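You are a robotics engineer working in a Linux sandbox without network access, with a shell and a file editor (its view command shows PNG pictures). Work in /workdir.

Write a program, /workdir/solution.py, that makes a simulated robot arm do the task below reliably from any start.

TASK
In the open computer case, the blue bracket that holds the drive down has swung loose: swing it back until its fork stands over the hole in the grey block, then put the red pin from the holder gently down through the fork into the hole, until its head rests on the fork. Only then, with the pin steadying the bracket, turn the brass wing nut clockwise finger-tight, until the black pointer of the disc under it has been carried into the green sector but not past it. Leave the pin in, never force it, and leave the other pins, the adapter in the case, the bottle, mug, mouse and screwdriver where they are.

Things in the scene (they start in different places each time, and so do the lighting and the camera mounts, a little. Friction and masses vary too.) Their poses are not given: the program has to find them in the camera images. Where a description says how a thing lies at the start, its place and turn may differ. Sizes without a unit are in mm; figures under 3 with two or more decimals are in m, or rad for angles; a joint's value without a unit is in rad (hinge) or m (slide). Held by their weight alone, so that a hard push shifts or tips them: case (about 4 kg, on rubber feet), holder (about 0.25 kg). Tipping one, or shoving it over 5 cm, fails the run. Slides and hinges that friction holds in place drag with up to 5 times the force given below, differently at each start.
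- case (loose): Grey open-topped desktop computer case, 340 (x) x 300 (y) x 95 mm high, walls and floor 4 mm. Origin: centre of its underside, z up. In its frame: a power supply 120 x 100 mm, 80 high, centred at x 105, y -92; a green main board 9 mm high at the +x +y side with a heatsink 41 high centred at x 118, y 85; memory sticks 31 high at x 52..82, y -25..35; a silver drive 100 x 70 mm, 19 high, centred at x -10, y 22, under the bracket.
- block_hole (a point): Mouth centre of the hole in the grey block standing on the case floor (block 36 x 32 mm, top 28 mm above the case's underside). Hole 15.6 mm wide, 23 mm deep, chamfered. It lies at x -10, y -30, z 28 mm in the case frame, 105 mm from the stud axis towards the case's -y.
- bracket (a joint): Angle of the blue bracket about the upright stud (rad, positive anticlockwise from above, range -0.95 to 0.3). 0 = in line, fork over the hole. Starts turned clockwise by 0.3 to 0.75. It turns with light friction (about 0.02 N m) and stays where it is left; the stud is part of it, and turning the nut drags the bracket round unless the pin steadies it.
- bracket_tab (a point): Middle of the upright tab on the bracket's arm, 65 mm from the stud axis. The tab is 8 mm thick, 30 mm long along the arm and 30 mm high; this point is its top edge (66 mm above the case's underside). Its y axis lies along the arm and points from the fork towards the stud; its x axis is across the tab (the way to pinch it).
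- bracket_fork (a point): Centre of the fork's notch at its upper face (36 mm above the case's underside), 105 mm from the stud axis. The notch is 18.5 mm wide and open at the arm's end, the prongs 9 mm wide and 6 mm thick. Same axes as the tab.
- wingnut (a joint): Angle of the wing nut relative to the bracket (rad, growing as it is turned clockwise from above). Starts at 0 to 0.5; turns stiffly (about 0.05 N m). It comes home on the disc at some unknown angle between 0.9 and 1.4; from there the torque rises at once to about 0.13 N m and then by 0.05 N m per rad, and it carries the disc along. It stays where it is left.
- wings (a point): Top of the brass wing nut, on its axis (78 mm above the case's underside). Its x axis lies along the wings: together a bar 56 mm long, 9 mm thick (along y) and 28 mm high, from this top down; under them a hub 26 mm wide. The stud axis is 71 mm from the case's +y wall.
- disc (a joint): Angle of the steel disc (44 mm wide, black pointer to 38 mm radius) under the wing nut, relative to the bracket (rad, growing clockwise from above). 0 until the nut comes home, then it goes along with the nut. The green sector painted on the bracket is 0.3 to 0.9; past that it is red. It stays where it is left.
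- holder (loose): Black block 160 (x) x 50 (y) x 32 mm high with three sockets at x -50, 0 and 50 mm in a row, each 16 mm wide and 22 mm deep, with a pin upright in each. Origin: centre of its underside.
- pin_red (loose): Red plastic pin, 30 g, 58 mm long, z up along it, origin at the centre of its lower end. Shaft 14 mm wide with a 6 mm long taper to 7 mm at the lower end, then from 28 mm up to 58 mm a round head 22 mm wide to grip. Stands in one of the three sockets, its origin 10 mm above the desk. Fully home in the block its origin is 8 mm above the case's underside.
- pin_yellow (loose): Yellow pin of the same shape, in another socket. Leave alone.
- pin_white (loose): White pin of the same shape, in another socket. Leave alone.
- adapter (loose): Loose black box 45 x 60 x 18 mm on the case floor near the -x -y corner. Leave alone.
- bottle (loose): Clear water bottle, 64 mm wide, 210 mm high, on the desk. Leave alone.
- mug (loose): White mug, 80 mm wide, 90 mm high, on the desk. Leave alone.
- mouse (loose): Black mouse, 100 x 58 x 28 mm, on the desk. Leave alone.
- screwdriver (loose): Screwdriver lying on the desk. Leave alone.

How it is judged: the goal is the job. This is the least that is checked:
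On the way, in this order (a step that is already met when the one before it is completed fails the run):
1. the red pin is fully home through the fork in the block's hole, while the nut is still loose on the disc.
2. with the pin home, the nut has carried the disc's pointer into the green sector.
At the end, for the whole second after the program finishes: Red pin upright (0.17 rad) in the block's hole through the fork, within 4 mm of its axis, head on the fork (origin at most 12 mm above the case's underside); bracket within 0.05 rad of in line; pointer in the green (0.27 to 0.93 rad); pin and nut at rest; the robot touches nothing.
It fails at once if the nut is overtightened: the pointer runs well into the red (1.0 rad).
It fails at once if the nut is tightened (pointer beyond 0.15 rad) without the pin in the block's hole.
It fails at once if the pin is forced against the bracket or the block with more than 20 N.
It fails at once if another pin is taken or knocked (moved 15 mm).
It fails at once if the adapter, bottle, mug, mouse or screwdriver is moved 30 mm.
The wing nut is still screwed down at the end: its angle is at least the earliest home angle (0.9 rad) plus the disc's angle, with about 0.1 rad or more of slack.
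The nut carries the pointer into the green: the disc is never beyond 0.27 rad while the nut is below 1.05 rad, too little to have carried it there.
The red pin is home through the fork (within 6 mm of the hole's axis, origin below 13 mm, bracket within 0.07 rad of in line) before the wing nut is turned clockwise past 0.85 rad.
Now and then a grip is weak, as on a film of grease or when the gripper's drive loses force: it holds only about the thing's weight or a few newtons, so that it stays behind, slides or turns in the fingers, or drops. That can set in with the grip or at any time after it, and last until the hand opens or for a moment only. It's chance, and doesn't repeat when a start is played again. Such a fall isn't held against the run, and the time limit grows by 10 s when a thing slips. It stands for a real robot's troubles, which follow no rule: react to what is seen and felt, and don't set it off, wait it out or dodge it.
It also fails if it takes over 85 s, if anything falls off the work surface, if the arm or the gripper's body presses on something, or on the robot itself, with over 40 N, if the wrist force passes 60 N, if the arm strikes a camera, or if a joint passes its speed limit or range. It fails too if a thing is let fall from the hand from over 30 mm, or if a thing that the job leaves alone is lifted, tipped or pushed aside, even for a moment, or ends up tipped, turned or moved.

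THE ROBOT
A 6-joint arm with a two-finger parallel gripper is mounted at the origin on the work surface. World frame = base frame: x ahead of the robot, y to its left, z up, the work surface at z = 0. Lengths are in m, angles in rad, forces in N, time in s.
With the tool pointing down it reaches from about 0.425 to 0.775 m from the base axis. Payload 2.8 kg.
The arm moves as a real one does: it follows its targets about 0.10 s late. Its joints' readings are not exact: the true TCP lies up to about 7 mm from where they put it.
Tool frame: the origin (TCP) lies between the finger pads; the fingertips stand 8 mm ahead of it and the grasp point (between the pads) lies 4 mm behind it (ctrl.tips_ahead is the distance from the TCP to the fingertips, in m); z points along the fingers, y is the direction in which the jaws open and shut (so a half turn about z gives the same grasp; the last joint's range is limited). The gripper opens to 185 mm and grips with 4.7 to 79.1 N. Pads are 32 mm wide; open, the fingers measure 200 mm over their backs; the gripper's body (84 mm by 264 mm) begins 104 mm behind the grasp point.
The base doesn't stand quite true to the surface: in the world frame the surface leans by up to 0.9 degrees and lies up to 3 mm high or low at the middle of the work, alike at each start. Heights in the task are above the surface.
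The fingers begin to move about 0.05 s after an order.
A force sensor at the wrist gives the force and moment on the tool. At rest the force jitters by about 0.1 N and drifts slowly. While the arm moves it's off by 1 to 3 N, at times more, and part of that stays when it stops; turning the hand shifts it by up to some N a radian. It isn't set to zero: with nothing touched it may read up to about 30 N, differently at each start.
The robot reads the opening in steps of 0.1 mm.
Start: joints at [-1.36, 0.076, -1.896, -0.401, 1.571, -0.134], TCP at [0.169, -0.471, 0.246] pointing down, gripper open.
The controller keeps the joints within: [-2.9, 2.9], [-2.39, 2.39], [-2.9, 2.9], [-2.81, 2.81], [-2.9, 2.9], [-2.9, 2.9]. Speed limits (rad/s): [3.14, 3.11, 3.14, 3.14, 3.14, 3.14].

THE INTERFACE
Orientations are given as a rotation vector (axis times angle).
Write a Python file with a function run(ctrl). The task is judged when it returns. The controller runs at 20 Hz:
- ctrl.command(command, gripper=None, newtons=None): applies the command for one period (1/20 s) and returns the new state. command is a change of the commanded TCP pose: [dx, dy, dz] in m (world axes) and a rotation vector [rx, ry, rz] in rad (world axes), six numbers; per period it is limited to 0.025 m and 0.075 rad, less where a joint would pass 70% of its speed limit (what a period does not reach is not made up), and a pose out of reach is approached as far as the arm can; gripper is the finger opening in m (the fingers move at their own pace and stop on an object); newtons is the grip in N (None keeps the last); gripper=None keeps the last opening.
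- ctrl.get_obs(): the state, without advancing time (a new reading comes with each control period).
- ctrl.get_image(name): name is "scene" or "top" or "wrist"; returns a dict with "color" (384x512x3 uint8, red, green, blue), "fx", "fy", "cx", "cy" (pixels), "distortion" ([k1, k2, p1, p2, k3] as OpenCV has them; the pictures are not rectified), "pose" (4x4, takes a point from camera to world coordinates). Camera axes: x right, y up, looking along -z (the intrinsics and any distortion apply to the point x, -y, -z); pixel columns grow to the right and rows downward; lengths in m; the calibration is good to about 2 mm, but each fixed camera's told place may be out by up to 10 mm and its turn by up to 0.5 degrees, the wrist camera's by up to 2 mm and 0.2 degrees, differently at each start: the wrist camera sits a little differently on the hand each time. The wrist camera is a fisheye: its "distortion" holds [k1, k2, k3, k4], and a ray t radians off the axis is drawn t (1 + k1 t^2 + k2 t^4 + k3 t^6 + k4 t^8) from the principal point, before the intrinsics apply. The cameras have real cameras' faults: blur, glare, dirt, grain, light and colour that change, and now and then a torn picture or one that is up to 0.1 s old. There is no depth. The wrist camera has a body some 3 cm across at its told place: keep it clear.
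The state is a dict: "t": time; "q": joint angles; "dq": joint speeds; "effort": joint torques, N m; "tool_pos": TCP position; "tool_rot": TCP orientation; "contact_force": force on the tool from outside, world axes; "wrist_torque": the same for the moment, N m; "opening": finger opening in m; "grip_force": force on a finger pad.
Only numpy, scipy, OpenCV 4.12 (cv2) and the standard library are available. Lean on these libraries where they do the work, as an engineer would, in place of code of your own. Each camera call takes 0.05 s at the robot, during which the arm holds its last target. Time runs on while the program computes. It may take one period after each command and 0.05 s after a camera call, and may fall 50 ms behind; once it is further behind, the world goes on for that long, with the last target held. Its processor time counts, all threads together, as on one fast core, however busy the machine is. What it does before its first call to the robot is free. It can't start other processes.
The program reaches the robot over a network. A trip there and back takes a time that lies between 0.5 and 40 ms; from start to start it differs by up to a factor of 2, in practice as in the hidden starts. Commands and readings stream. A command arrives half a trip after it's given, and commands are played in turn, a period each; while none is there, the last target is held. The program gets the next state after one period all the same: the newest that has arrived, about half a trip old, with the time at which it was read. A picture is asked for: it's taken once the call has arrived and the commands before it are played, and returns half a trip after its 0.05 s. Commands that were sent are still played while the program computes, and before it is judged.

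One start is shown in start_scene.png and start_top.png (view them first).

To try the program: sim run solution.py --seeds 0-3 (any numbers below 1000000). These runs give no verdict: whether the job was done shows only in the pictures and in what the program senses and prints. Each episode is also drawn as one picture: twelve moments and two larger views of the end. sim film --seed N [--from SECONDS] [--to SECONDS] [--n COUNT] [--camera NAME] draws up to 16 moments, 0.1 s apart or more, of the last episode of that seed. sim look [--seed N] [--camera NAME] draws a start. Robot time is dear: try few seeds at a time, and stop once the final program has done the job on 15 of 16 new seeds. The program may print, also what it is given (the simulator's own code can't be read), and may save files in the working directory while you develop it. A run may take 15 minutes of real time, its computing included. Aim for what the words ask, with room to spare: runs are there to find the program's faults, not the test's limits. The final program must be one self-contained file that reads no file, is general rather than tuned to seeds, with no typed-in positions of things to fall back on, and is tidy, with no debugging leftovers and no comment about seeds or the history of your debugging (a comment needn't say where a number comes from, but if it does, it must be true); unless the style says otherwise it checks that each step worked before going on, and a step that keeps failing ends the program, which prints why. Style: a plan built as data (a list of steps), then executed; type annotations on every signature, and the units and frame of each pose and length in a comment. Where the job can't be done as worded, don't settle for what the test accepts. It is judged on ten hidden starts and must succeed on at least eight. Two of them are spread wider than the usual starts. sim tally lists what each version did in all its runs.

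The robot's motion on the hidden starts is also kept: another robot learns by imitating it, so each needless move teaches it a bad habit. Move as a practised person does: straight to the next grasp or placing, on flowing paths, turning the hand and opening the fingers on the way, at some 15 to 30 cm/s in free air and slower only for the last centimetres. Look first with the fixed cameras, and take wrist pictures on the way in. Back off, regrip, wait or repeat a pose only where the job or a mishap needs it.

View /workdir/start_scene.png

View /workdir/start_top.png

```bash
cd /workdir; ls -la; sim --help; sim run --help; sim look --help; sim film --help; nproc; python3 -c "import cv2,scipy;print(cv2.__version__,scipy.__version__)"
```

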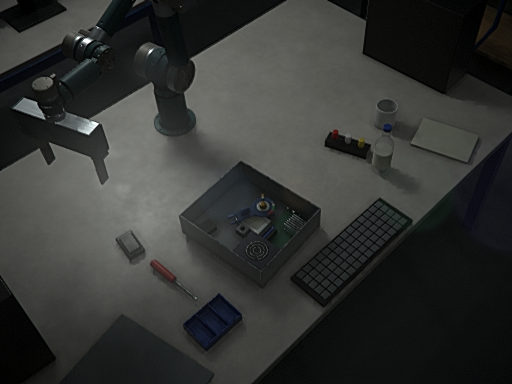

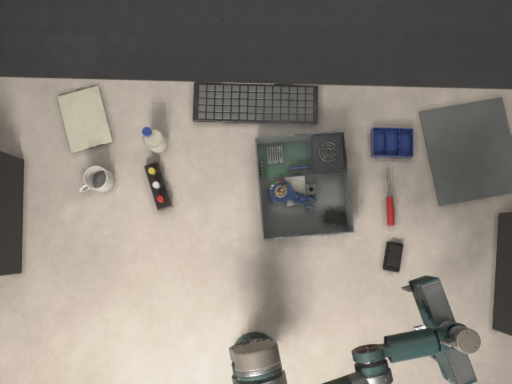

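```text
total 436
drwxr-xr-x  3 agent agent   4096 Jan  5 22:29 .
drwxr-xr-x 23 root  root    4096 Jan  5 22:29 ..
drwxr-xr-x  2 agent agent   4096 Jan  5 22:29 pics
-rw-r--r--  1 agent agent 246903 Jan  1  1970 start_scene.png
-rw-r--r--  1 agent agent 180762 Jan  1  1970 start_top.png
usage: sim [-h] {run,look,film,tally} ...

positional arguments:
  {run,look,film,tally}

options:
  -h, --help            show this help message and exit
usage: sim run [-h] [--seeds SEEDS] [--film] program

positional arguments:
  program

options:
  -h, --help     show this help message and exit
  --seeds SEEDS
  --film
usage: sim look [-h] [--seed SEED] [--camera CAMERA]

options:
  -h, --help       show this help message and exit
  --seed SEED
  --camera CAMERA
usage: sim film [-h] [--seed SEED] [--from START] [--to STOP] [--n N]
                [--camera CAMERA]

options:
  -h, --help       show this help message and exit
  --seed SEED
  --from START
  --to STOP
  --n N
  --camera CAMERA
4
4.12.0 1.16.1
```

```bash
cd /workdir; sim look --seed 1 --camera wrist; sim look --seed 2; ls pics; sim tally
cat > p0.py <<'E'
import numpy as np, cv2, pickle, time
def run(ctrl):
    o=ctrl.get_obs(); print(o, ctrl.tips_ahead, [a for a in dir(ctrl) if a[0]!='_'])
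    d={n:ctrl.get_image(n) for n in('top','scene','wrist')}
    d['obs']=o
    for n in('top','scene','wrist'):
        print({k:v for k,v in d[n].items() if k!='color'})
    import os
    os.makedirs('/workdir/d0',exist_ok=True)
    pickle.dump(d,open('/workdir/d0/%d.pkl'%(time.time_ns()%10**9),'wb'))
E
time sim run p0.py --seeds 0; ls d0
```

```text
picture: /workdir/pics/look_1.png
picture: /workdir/pics/look_2.png
look_1.png
look_2.png
no runs yet
seed 0: ran (1.53 s)
  peaks (forces smoothed over 0.04 s; joint_speed as a share of its limit): {'wrist_N': 0.15, 'joint_speed': 0.0}
  printed:
    {'t': 0.0, 'q': array([-1.36000639,  0.07674784, -1.8964417 , -0.40047145,  1.5708006 ,
           -0.13401301]), 'dq': array([ 1.30070330e-04, -2.98012993e-04, -1.16191883e-03,  8.55137002e-05,
           -6.80667676e-04, -3.21315208e-04]), 'effort': array([ 5.49941847e-02, -2.77384180e+01,  2.37680368e+01, -5.43862324e+00,
           -7.09525467e-03,  1.00510407e-02]), 'tool_pos': array([ 0.16892198, -0.47010828,  0.24571616]), 'tool_rot': array([-2.56852424e+00,  1.80667112e+00,  2.20941082e-03]), 'contact_force': array([  6.92371481,  13.29555658, -22.26930232]), 'wrist_torque': array([ 0.44523546, -0.02164574,  0.12674815]), 'grip_force': 0.0, 'opening': 0.184576} 0.008 ['MotionError', 'command', 'get_image', 'get_obs', 'tips_ahead']
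    {'fx': 489.25866666666667, 'fy': 488.9173333333333, 'cx': 254.73199999999997, 'cy': 195.51066666666665, 'distortion': array([0., 0., 0., 0., 0.]), 'pose': array([[-0.01019442,  0.99525824, -0.09673213,  0.37626427],
           [-0.99992744, -0.00952555,  0.00737394,  0.01880599],
           [ 0.00641755,  0.09680028,  0.99528314,  1.69635993],
           [ 0.        ,  0.        ,  0.        ,  1.        ]])}
    {'fx': 608.48, 'fy': 608.48, 'cx': 278.21999999999997, 'cy': 183.02, 'distortion': array([0.0874, 0.    , 0.    , 0.    , 0.    ]), 'pose': array([[ 6.91476730e-01, -5.53618096e-01,  4.64076433e-01,
             1.46792037e+00],
           [ 7.22398159e-01,  5.30731216e-01, -4.43244037e-01,
            -8.81425231e-01],
           [-9.11930044e-04,  6.41740898e-01,  7.66920979e-01,
             1.65392110e+00],
           [ 0.00000000e+00,  0.00000000e+00,  0.00000000e+00,
             1.00000000e+00]])}
    {'fx': 170.4, 'fy': 170.48000000000002, 'cx': 255.5, 'cy': 191.5, 'distortion': array([-0.0129, -0.0052,  0.    ,  0.    ]), 'pose': array([[-0.94130339,  0.3298896 ,  0.0715596 ,  0.21553987],
           [-0.33755947, -0.91912699, -0.20312357, -0.52789519],
           [-0.00123599, -0.21535652,  0.97653471,  0.44760599],
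           [ 0.        ,  0.        ,  0.        ,  1.        ]])}
1 run
667406296.pkl

real	0m4.150s
user	0m0.027s
sys	0m0.008s
```

View /workdir/pics/look_1.png

View /workdir/pics/look_2.png

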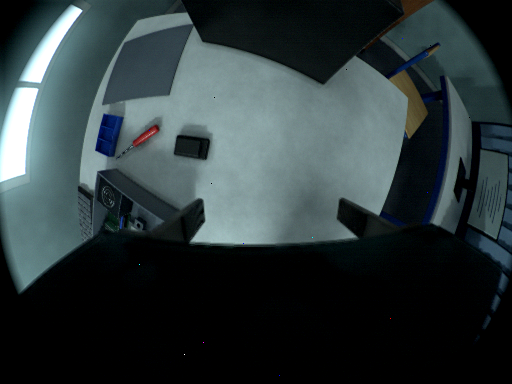

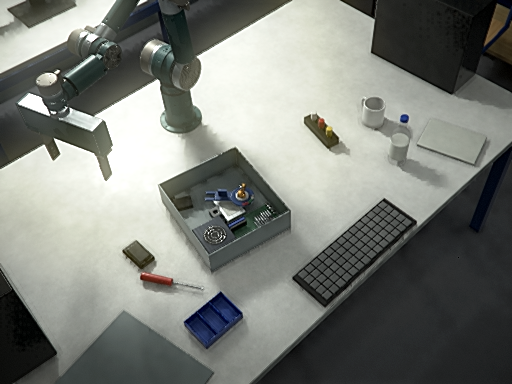

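```bash
cd /workdir; rm d0/*; cat > p0.py <<'E'
import numpy as np, cv2, pickle, time
def run(ctrl):
    o=ctrl.get_obs()
    d={n:ctrl.get_image(n) for n in('top','scene','wrist')}
    d['obs']=o
    k=time.time_ns()%10**9
    print(k)
    pickle.dump(d,open('/workdir/d0/%d.pkl'%k,'wb'))
E
sim run p0.py --seeds 0-11 > o.txt; python3 - <<'E'
import re,os,pickle,cv2,numpy as np
from scipy.spatial.transform import Rotation as R
t=open('o.txt').read()
for s,k in re.findall(r'seed (\d+):.*?printed:\s+(\d+)',t,re.S): os.rename(f'd0/{k}.pkl',f'd0/s{s}.pkl')
D=[pickle.load(open(f'd0/s{i}.pkl','rb')) for i in range(12)]
im=np.vstack([np.hstack([D[r*3+c]['top']['color'] for c in range(3)]) for r in range(4)])
cv2.imwrite('a.png',im[...,::-1])
np.set_printoptions(precision=4,suppress=True)
for d in D:
    T=np.eye(4);T[:3,:3]=R.from_rotvec(d['obs']['tool_rot']).as_matrix();T[:3,3]=d['obs']['tool_pos']
    X=np.linalg.inv(T)@d['wrist']['pose']; print(X[:3,3],R.from_matrix(X[:3,:3]).as_rotvec(),d['top']['pose'][:3,3])
print(X,T)
E
```

View /workdir/a.png

```text
[ 0.0698 -0.0244 -0.202 ] [2.1079 2.1087 0.2288] [0.3763 0.0188 1.6964]
[ 0.0698 -0.0244 -0.202 ] [2.1079 2.1087 0.2288] [0.3529 0.0307 1.7148]
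[ 0.0698 -0.0244 -0.202 ] [2.1079 2.1087 0.2288] [0.3677 0.0453 1.7261]
[ 0.0698 -0.0244 -0.202 ] [2.1079 2.1087 0.2287] [0.3813 0.0295 1.724 ]
[ 0.0698 -0.0244 -0.202 ] [2.1079 2.1087 0.2287] [0.3563 0.0178 1.7142]
[ 0.0698 -0.0244 -0.202 ] [2.1079 2.1087 0.2288] [0.3668 0.0406 1.7039]
[ 0.0698 -0.0244 -0.202 ] [2.1079 2.1087 0.2288] [0.3919 0.0156 1.7093]
[ 0.0698 -0.0244 -0.202 ] [2.1079 2.1087 0.2288] [0.351  0.0196 1.6987]
[ 0.0698 -0.0244 -0.202 ] [2.1079 2.1087 0.2287] [0.3862 0.0359 1.7145]
[ 0.0698 -0.0244 -0.202 ] [2.1079 2.1087 0.2288] [0.3688 0.0313 1.7208]
[ 0.0698 -0.0244 -0.202 ] [2.1079 2.1087 0.2287] [0.393  0.0195 1.7242]
[ 0.0698 -0.0244 -0.202 ] [2.1079 2.1087 0.2288] [0.3606 0.0215 1.7264]
[[-0.0005  0.9769  0.2135  0.0698]
 [ 1.      0.0003  0.001  -0.0244]
 [ 0.001   0.2135 -0.9769 -0.202 ]
 [ 0.      0.      0.      1.    ]] [[ 0.338  -0.9411 -0.0004  0.1689]
 [-0.9411 -0.338   0.0019 -0.4701]
 [-0.0019 -0.0003 -1.      0.2457]
 [ 0.      0.      0.      1.    ]]
```

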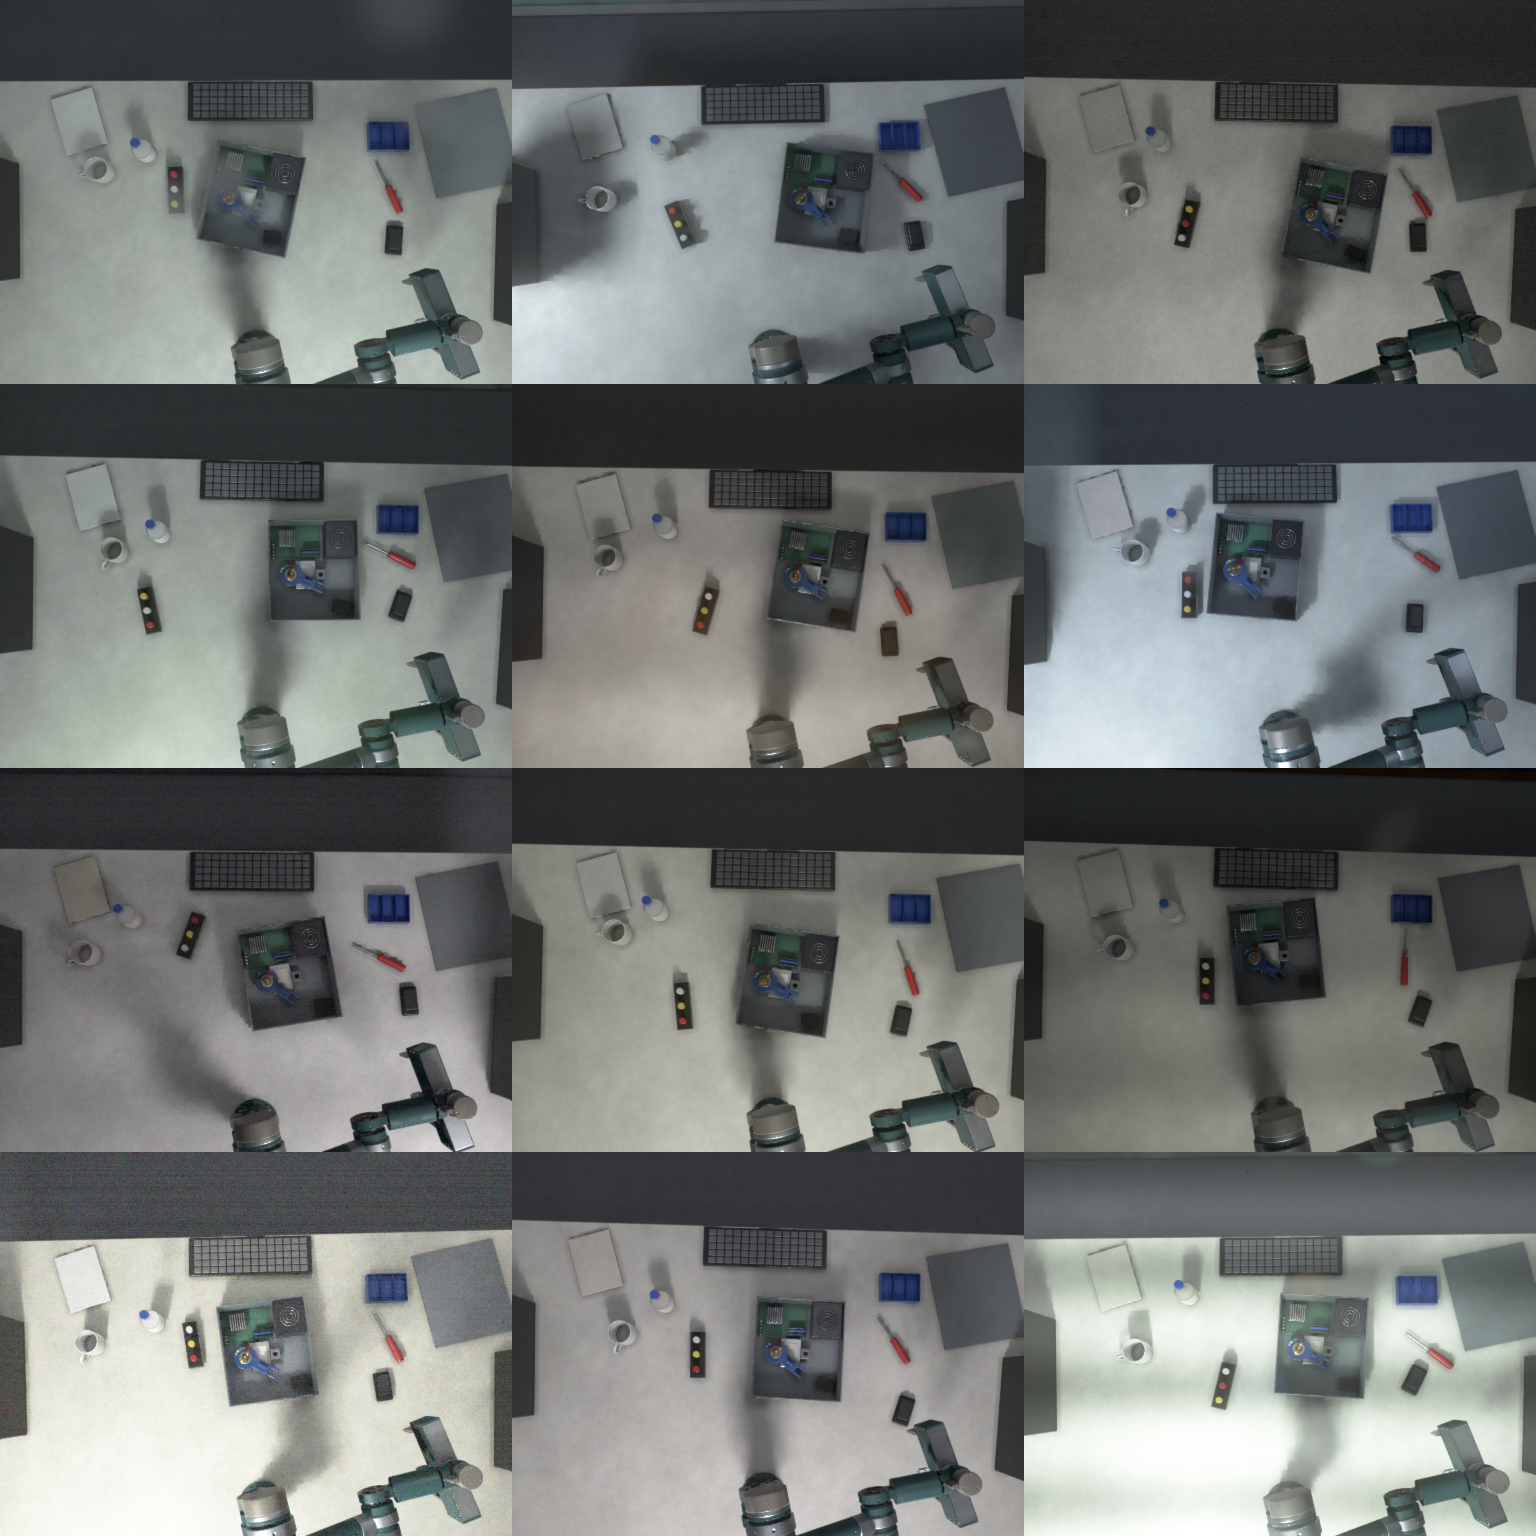

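```bash
cd /workdir; cat > u.py <<'E'
import numpy as np,cv2,pickle
from scipy.spatial.transform import Rotation as R
np.set_printoptions(precision=4,suppress=True,linewidth=160)
def proj(im,P):
    T=im['pose'];c=(np.asarray(P,float)-T[:3,3])@T[:3,:3];x,y,z=c[...,0],-c[...,1],-c[...,2]
    k=im['distortion']
    if len(k)==4:
        r=np.hypot(x,y)+1e-12;t=np.arctan2(r,z);s=t*(1+k[0]*t**2+k[1]*t**4)/r;a,b=x*s,y*s
    else:
        a,b=x/z,y/z;s=1+k[0]*(a*a+b*b);a,b=a*s,b*s
    return np.stack([a*im['fx']+im['cx'],b*im['fy']+im['cy']],-1)
def ortho(im,c,z,half,res):
    g=np.arange(-half,half,res)
    X,Y=np.meshgrid(c[0]-g,c[1]-g,indexing='ij')
    uv=proj(im,np.stack([X,Y,X*0+z],-1)).astype('f4')
    return cv2.remap(im['color'],uv[...,0],uv[...,1],cv2.INTER_CUBIC)
def norm(a,p=99.5): return np.clip((a/np.percentile(a,p))**0.8*255,0,255).astype('u1')
def sheet(L,n,f='a.png'):
    L=list(L)
    while len(L)%n:L.append(L[0]*0)
    cv2.imwrite(f,np.vstack([np.hstack(L[i:i+n]) for i in range(0,len(L),n)])[...,::-1])
E
python3 - <<'E'
from u import *
L=[]
for s,c in((3,(.56,-.18)),(10,(.55,-.07))):
    d=pickle.load(open(f'd0/s{s}.pkl','rb'))
    for n in('top','scene'):L.append(norm(ortho(d[n],c,.036,.2,.0005)))
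sheet(L,2)
E
```

View /workdir/a.png

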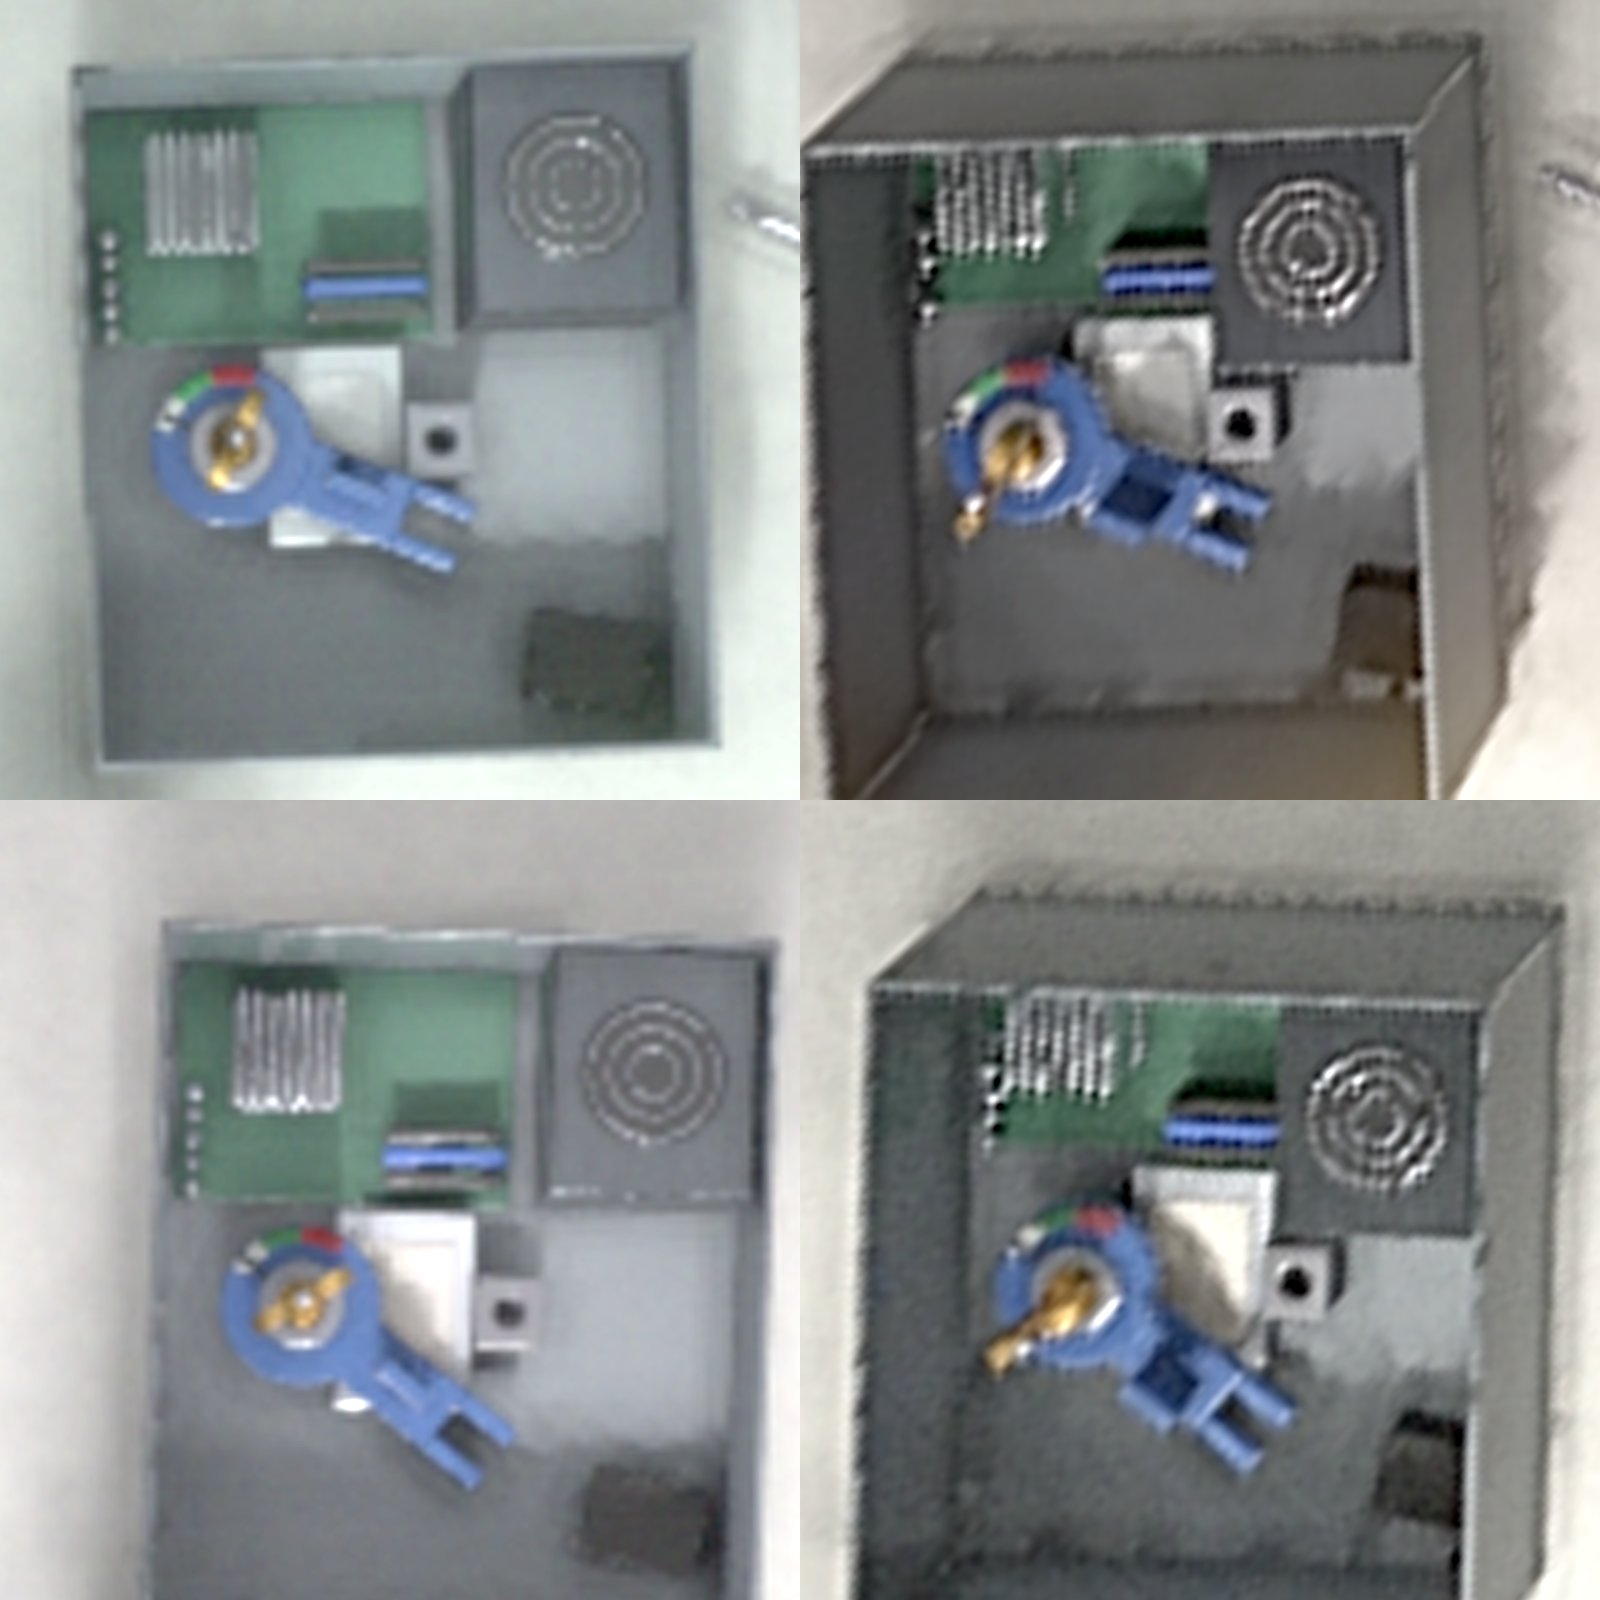

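```bash
cd /workdir; cat > coarse.py <<'E'
import numpy as np,cv2
from scipy.spatial.transform import Rotation as R
from scipy import ndimage as ndi
def proj(im,P):
    T=im['pose'];c=(np.asarray(P,float)-T[:3,3])@T[:3,:3];x,y,z=c[...,0],-c[...,1],-c[...,2]
    k=im['distortion']
    if len(k)==4:
        r=np.hypot(x,y)+1e-12;t=np.arctan2(r,z);s=t*(1+k[0]*t**2+k[1]*t**4)/r;a,b=x*s,y*s
    else:
        a,b=x/z,y/z;s=1+k[0]*(a*a+b*b);a,b=a*s,b*s
    return np.stack([a*im['fx']+im['cx'],b*im['fy']+im['cy']],-1)
def back(im,uv,z):
    d=im['pose'][:3,:3]@np.array([(uv[0]-im['cx'])/im['fx'],-(uv[1]-im['cy'])/im['fy'],-1]);o=im['pose'][:3,3]
    return o+d*(z-o[2])/d[2]
def feats(im):
    c=im['color'].astype('f4');g=c.mean(2)
    m=(g>np.percentile(g[::4,::4],50))&(c.max(2)<250)
    w=np.median(c[m][::7],0);c=c/w
    r,g,b=cv2.split(c);s=(r+g+b)/3+.15
    return dict(blue=(b-(r+g)/2)/s,red=(r-np.maximum(g,b))/s,green=(g-(r+b)/2)/s,yellow=(np.minimum(r,g)-b)/s,light=np.log(s))
def ring(f,a,b):
    n=int(b+2);y,x=np.mgrid[-n:n+1,-n:n+1];r=np.hypot(x,y);k=np.clip(b+.5-r,0,1)*(np.clip(r-a+.5,0,1) if a else 1)
    return cv2.filter2D(f,-1,(k/k.sum()).astype('f4'))
def samp(im,f,P):
    uv=proj(im,P);return ndi.map_coordinates(f,[uv[...,1],uv[...,0]],order=1,mode='nearest')
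def place(c,a,p):
    a=np.asarray(a)[...,None];p=np.asarray(p,float)
    return np.stack([c[0]+np.cos(a)*p[:,0]-np.sin(a)*p[:,1],c[1]+np.sin(a)*p[:,0]+np.cos(a)*p[:,1],p[:,2]+0*a],-1)
def coarse(im):
    F=feats(im);k=im['fx']/im['pose'][2,3]
    b=F['blue'];rr=ring(b,.026*k,.04*k)
    s=np.minimum(rr-ring(b,0,.016*k),2*(rr-ring(b,.048*k,.06*k)))
    stud=back(im,cv2.minMaxLoc(s)[3],.036)
    A=np.arange(-np.pi,np.pi,.02)
    arm=A[samp(im,b,place(stud,A,[(x,-y,.036) for x in(-.012,0,.012) for y in np.arange(.05,.115,.005)])).mean(1).argmax()]
    A=arm+np.arange(.15,1,.01)
    t=np.arange(12)*np.pi/6
    sc=samp(im,F['light'],place(stud,A,np.c_[.013*np.cos(t),.013*np.sin(t)-.105,t*0+.028])).mean(1)-samp(im,F['light'],place(stud,A,np.c_[.003*np.cos(t),.003*np.sin(t)-.105,t*0+.028])).mean(1)
    yaw=A[sc.argmax()]
    r=ring(F['red'],0,.009*k)-2*ring(np.maximum(F['red'],0),.018*k,.028*k)
    y=ring(F['yellow'],0,.009*k)
    best=(-9,)
    pk=np.argwhere((r==ndi.maximum_filter(r,7))&(r>.3*r.max()))
    A=np.arange(-np.pi,np.pi,.03)
    for v,u in pk:
        p=back(im,(u,v),.066)
        for ye,wh in((1,2),(2,1),(1,-1)):
            mid=(ye+wh)/3
            q=np.minimum(samp(im,y,place(p,A,[(ye*.05,0,.066)]))[:,0],samp(im,F['light'],place(p,A,[(wh*.05,0,.066)]))[:,0]-samp(im,F['light'],place(p,A,[(mid*.05+dx,dy,.032) for dx in(-.07,-.025,.025,.07) for dy in(-.015,.015)])).max(1))
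            sc2=min(q.max(),r[v,u])+.2*q.max()
            if sc2>best[0]:best=(sc2,p,A[q.argmax()],mid)
    cap=ring(b,0,.013*k)-3*ring(np.maximum(b,0),.024*k,.04*k)
    return dict(stud=stud,arm=arm,yaw=yaw,pin=best[1],row=best[2],mid=best[3],cap=back(im,cv2.minMaxLoc(cap)[3],.205),q=np.array((s.max(),sc.max(),best[0],cap.max())))
E
python3 - <<'E'
from u import *
from coarse import *
import time
L=[]
for s in range(12):
    im=pickle.load(open(f'd0/s{s}.pkl','rb'))['top'];t=time.time();c=coarse(im);print(s,round(time.time()-t,3),{k:np.round(v,3) for k,v in c.items()})
    a=cv2.resize(norm(im['color']),None,fx=2,fy=2)
    for P in [c['stud'],c['pin'],c['cap'],place(c['stud'],c['arm'],[(0,-.105,.036)])[0],place(c['stud'],c['yaw'],[(0,-.105,.028)])[0],place(c['pin'],c['row'],[(.05,0,.066)])[0]]:
        cv2.drawMarker(a,tuple((proj(im,P)*2+1).astype(int).tolist()),(0,255,0),0,8)
    L.append(a[220:520,220:780])
sheet(L,3)
E
```

View /workdir/a.png

```text
0 0.107 {'stud': array([0.53 , 0.094, 0.036]), 'arm': np.float64(-0.722), 'yaw': np.float64(-0.212), 'pin': array([0.61 , 0.277, 0.066]), 'row': np.float64(-3.142), 'mid': np.float64(1.0), 'cap': array([0.691, 0.379, 0.205]), 'q': array([0.248, 0.189, 0.253, 0.588], dtype=float32)}
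1 0.088 {'stud': array([ 0.508, -0.091,  0.036]), 'arm': np.float64(-0.682), 'yaw': np.float64(-0.112), 'pin': array([0.48 , 0.348, 0.066]), 'row': np.float64(-2.782), 'mid': np.float64(1.0), 'cap': array([0.694, 0.377, 0.205]), 'q': array([0.364, 0.579, 0.527, 0.511], dtype=float32)}
2 0.088 {'stud': array([ 0.475, -0.105,  0.036]), 'arm': np.float64(-0.782), 'yaw': np.float64(-0.162), 'pin': array([0.441, 0.323, 0.066]), 'row': np.float64(-0.172), 'mid': np.float64(0.0), 'cap': array([0.723, 0.419, 0.205]), 'q': array([0.496, 1.086, 0.584, 0.611], dtype=float32)}
3 0.09 {'stud': array([ 0.534, -0.099,  0.036]), 'arm': np.float64(-0.362), 'yaw': np.float64(0.058), 'pin': array([0.354, 0.379, 0.066]), 'row': np.float64(0.218), 'mid': np.float64(1.0), 'cap': array([0.669, 0.36 , 0.205]), 'q': array([0.429, 0.745, 0.522, 0.544], dtype=float32)}
4 0.089 {'stud': array([ 0.546, -0.066,  0.036]), 'arm': np.float64(-0.542), 'yaw': np.float64(-0.132), 'pin': array([0.38 , 0.257, 0.066]), 'row': np.float64(-0.292), 'mid': np.float64(1.0), 'cap': array([0.71 , 0.381, 0.205]), 'q': array([0.377, 0.968, 0.572, 0.517], dtype=float32)}
5 0.09 {'stud': array([0.559, 0.161, 0.036]), 'arm': np.float64(-0.802), 'yaw': np.float64(-0.082), 'pin': array([0.528, 0.317, 0.066]), 'row': np.float64(-3.142), 'mid': np.float64(1.0), 'cap': array([0.724, 0.343, 0.205]), 'q': array([0.493, 0.867, 0.483, 0.598], dtype=float32)}
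6 0.089 {'stud': array([ 0.475, -0.041,  0.036]), 'arm': np.float64(-0.542), 'yaw': np.float64(0.228), 'pin': array([0.681, 0.21 , 0.066]), 'row': np.float64(2.828), 'mid': np.float64(1.0), 'cap': array([0.691, 0.434, 0.205]), 'q': array([0.414, 1.016, 0.562, 0.592], dtype=float32)}
7 0.09 {'stud': array([0.477, 0.034, 0.036]), 'arm': np.float64(-0.502), 'yaw': np.float64(-0.112), 'pin': array([0.336, 0.305, 0.066]), 'row': np.float64(0.158), 'mid': np.float64(1.0), 'cap': array([0.706, 0.412, 0.205]), 'q': array([0.477, 0.865, 0.563, 0.631], dtype=float32)}
8 0.086 {'stud': array([0.548, 0.079, 0.036]), 'arm': np.float64(-0.582), 'yaw': np.float64(0.118), 'pin': array([0.416, 0.239, 0.066]), 'row': np.float64(0.038), 'mid': np.float64(1.0), 'cap': array([0.696, 0.362, 0.205]), 'q': array([0.484, 1.148, 0.594, 0.618], dtype=float32)}
9 0.085 {'stud': array([0.512, 0.049, 0.036]), 'arm': np.float64(-0.482), 'yaw': np.float64(0.128), 'pin': array([0.517, 0.225, 0.066]), 'row': np.float64(0.128), 'mid': np.float64(1.0), 'cap': array([0.645, 0.363, 0.205]), 'q': array([0.469, 0.766, 0.477, 0.532], dtype=float32)}
10 0.088 {'stud': array([ 0.496, -0.023,  0.036]), 'arm': np.float64(-0.662), 'yaw': np.float64(-0.022), 'pin': array([0.433, 0.247, 0.066]), 'row': np.float64(0.038), 'mid': np.float64(1.0), 'cap': array([0.658, 0.367, 0.205]), 'q': array([0.52 , 0.593, 0.602, 0.627], dtype=float32)}
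11 0.088 {'stud': array([ 0.519, -0.043,  0.036]), 'arm': np.float64(-0.502), 'yaw': np.float64(-0.062), 'pin': array([0.395, 0.22 , 0.066]), 'row': np.float64(2.888), 'mid': np.float64(0.0), 'cap': array([0.712, 0.345, 0.205]), 'q': array([0.357, 0.311, 0.468, 0.541], dtype=float32)}
```

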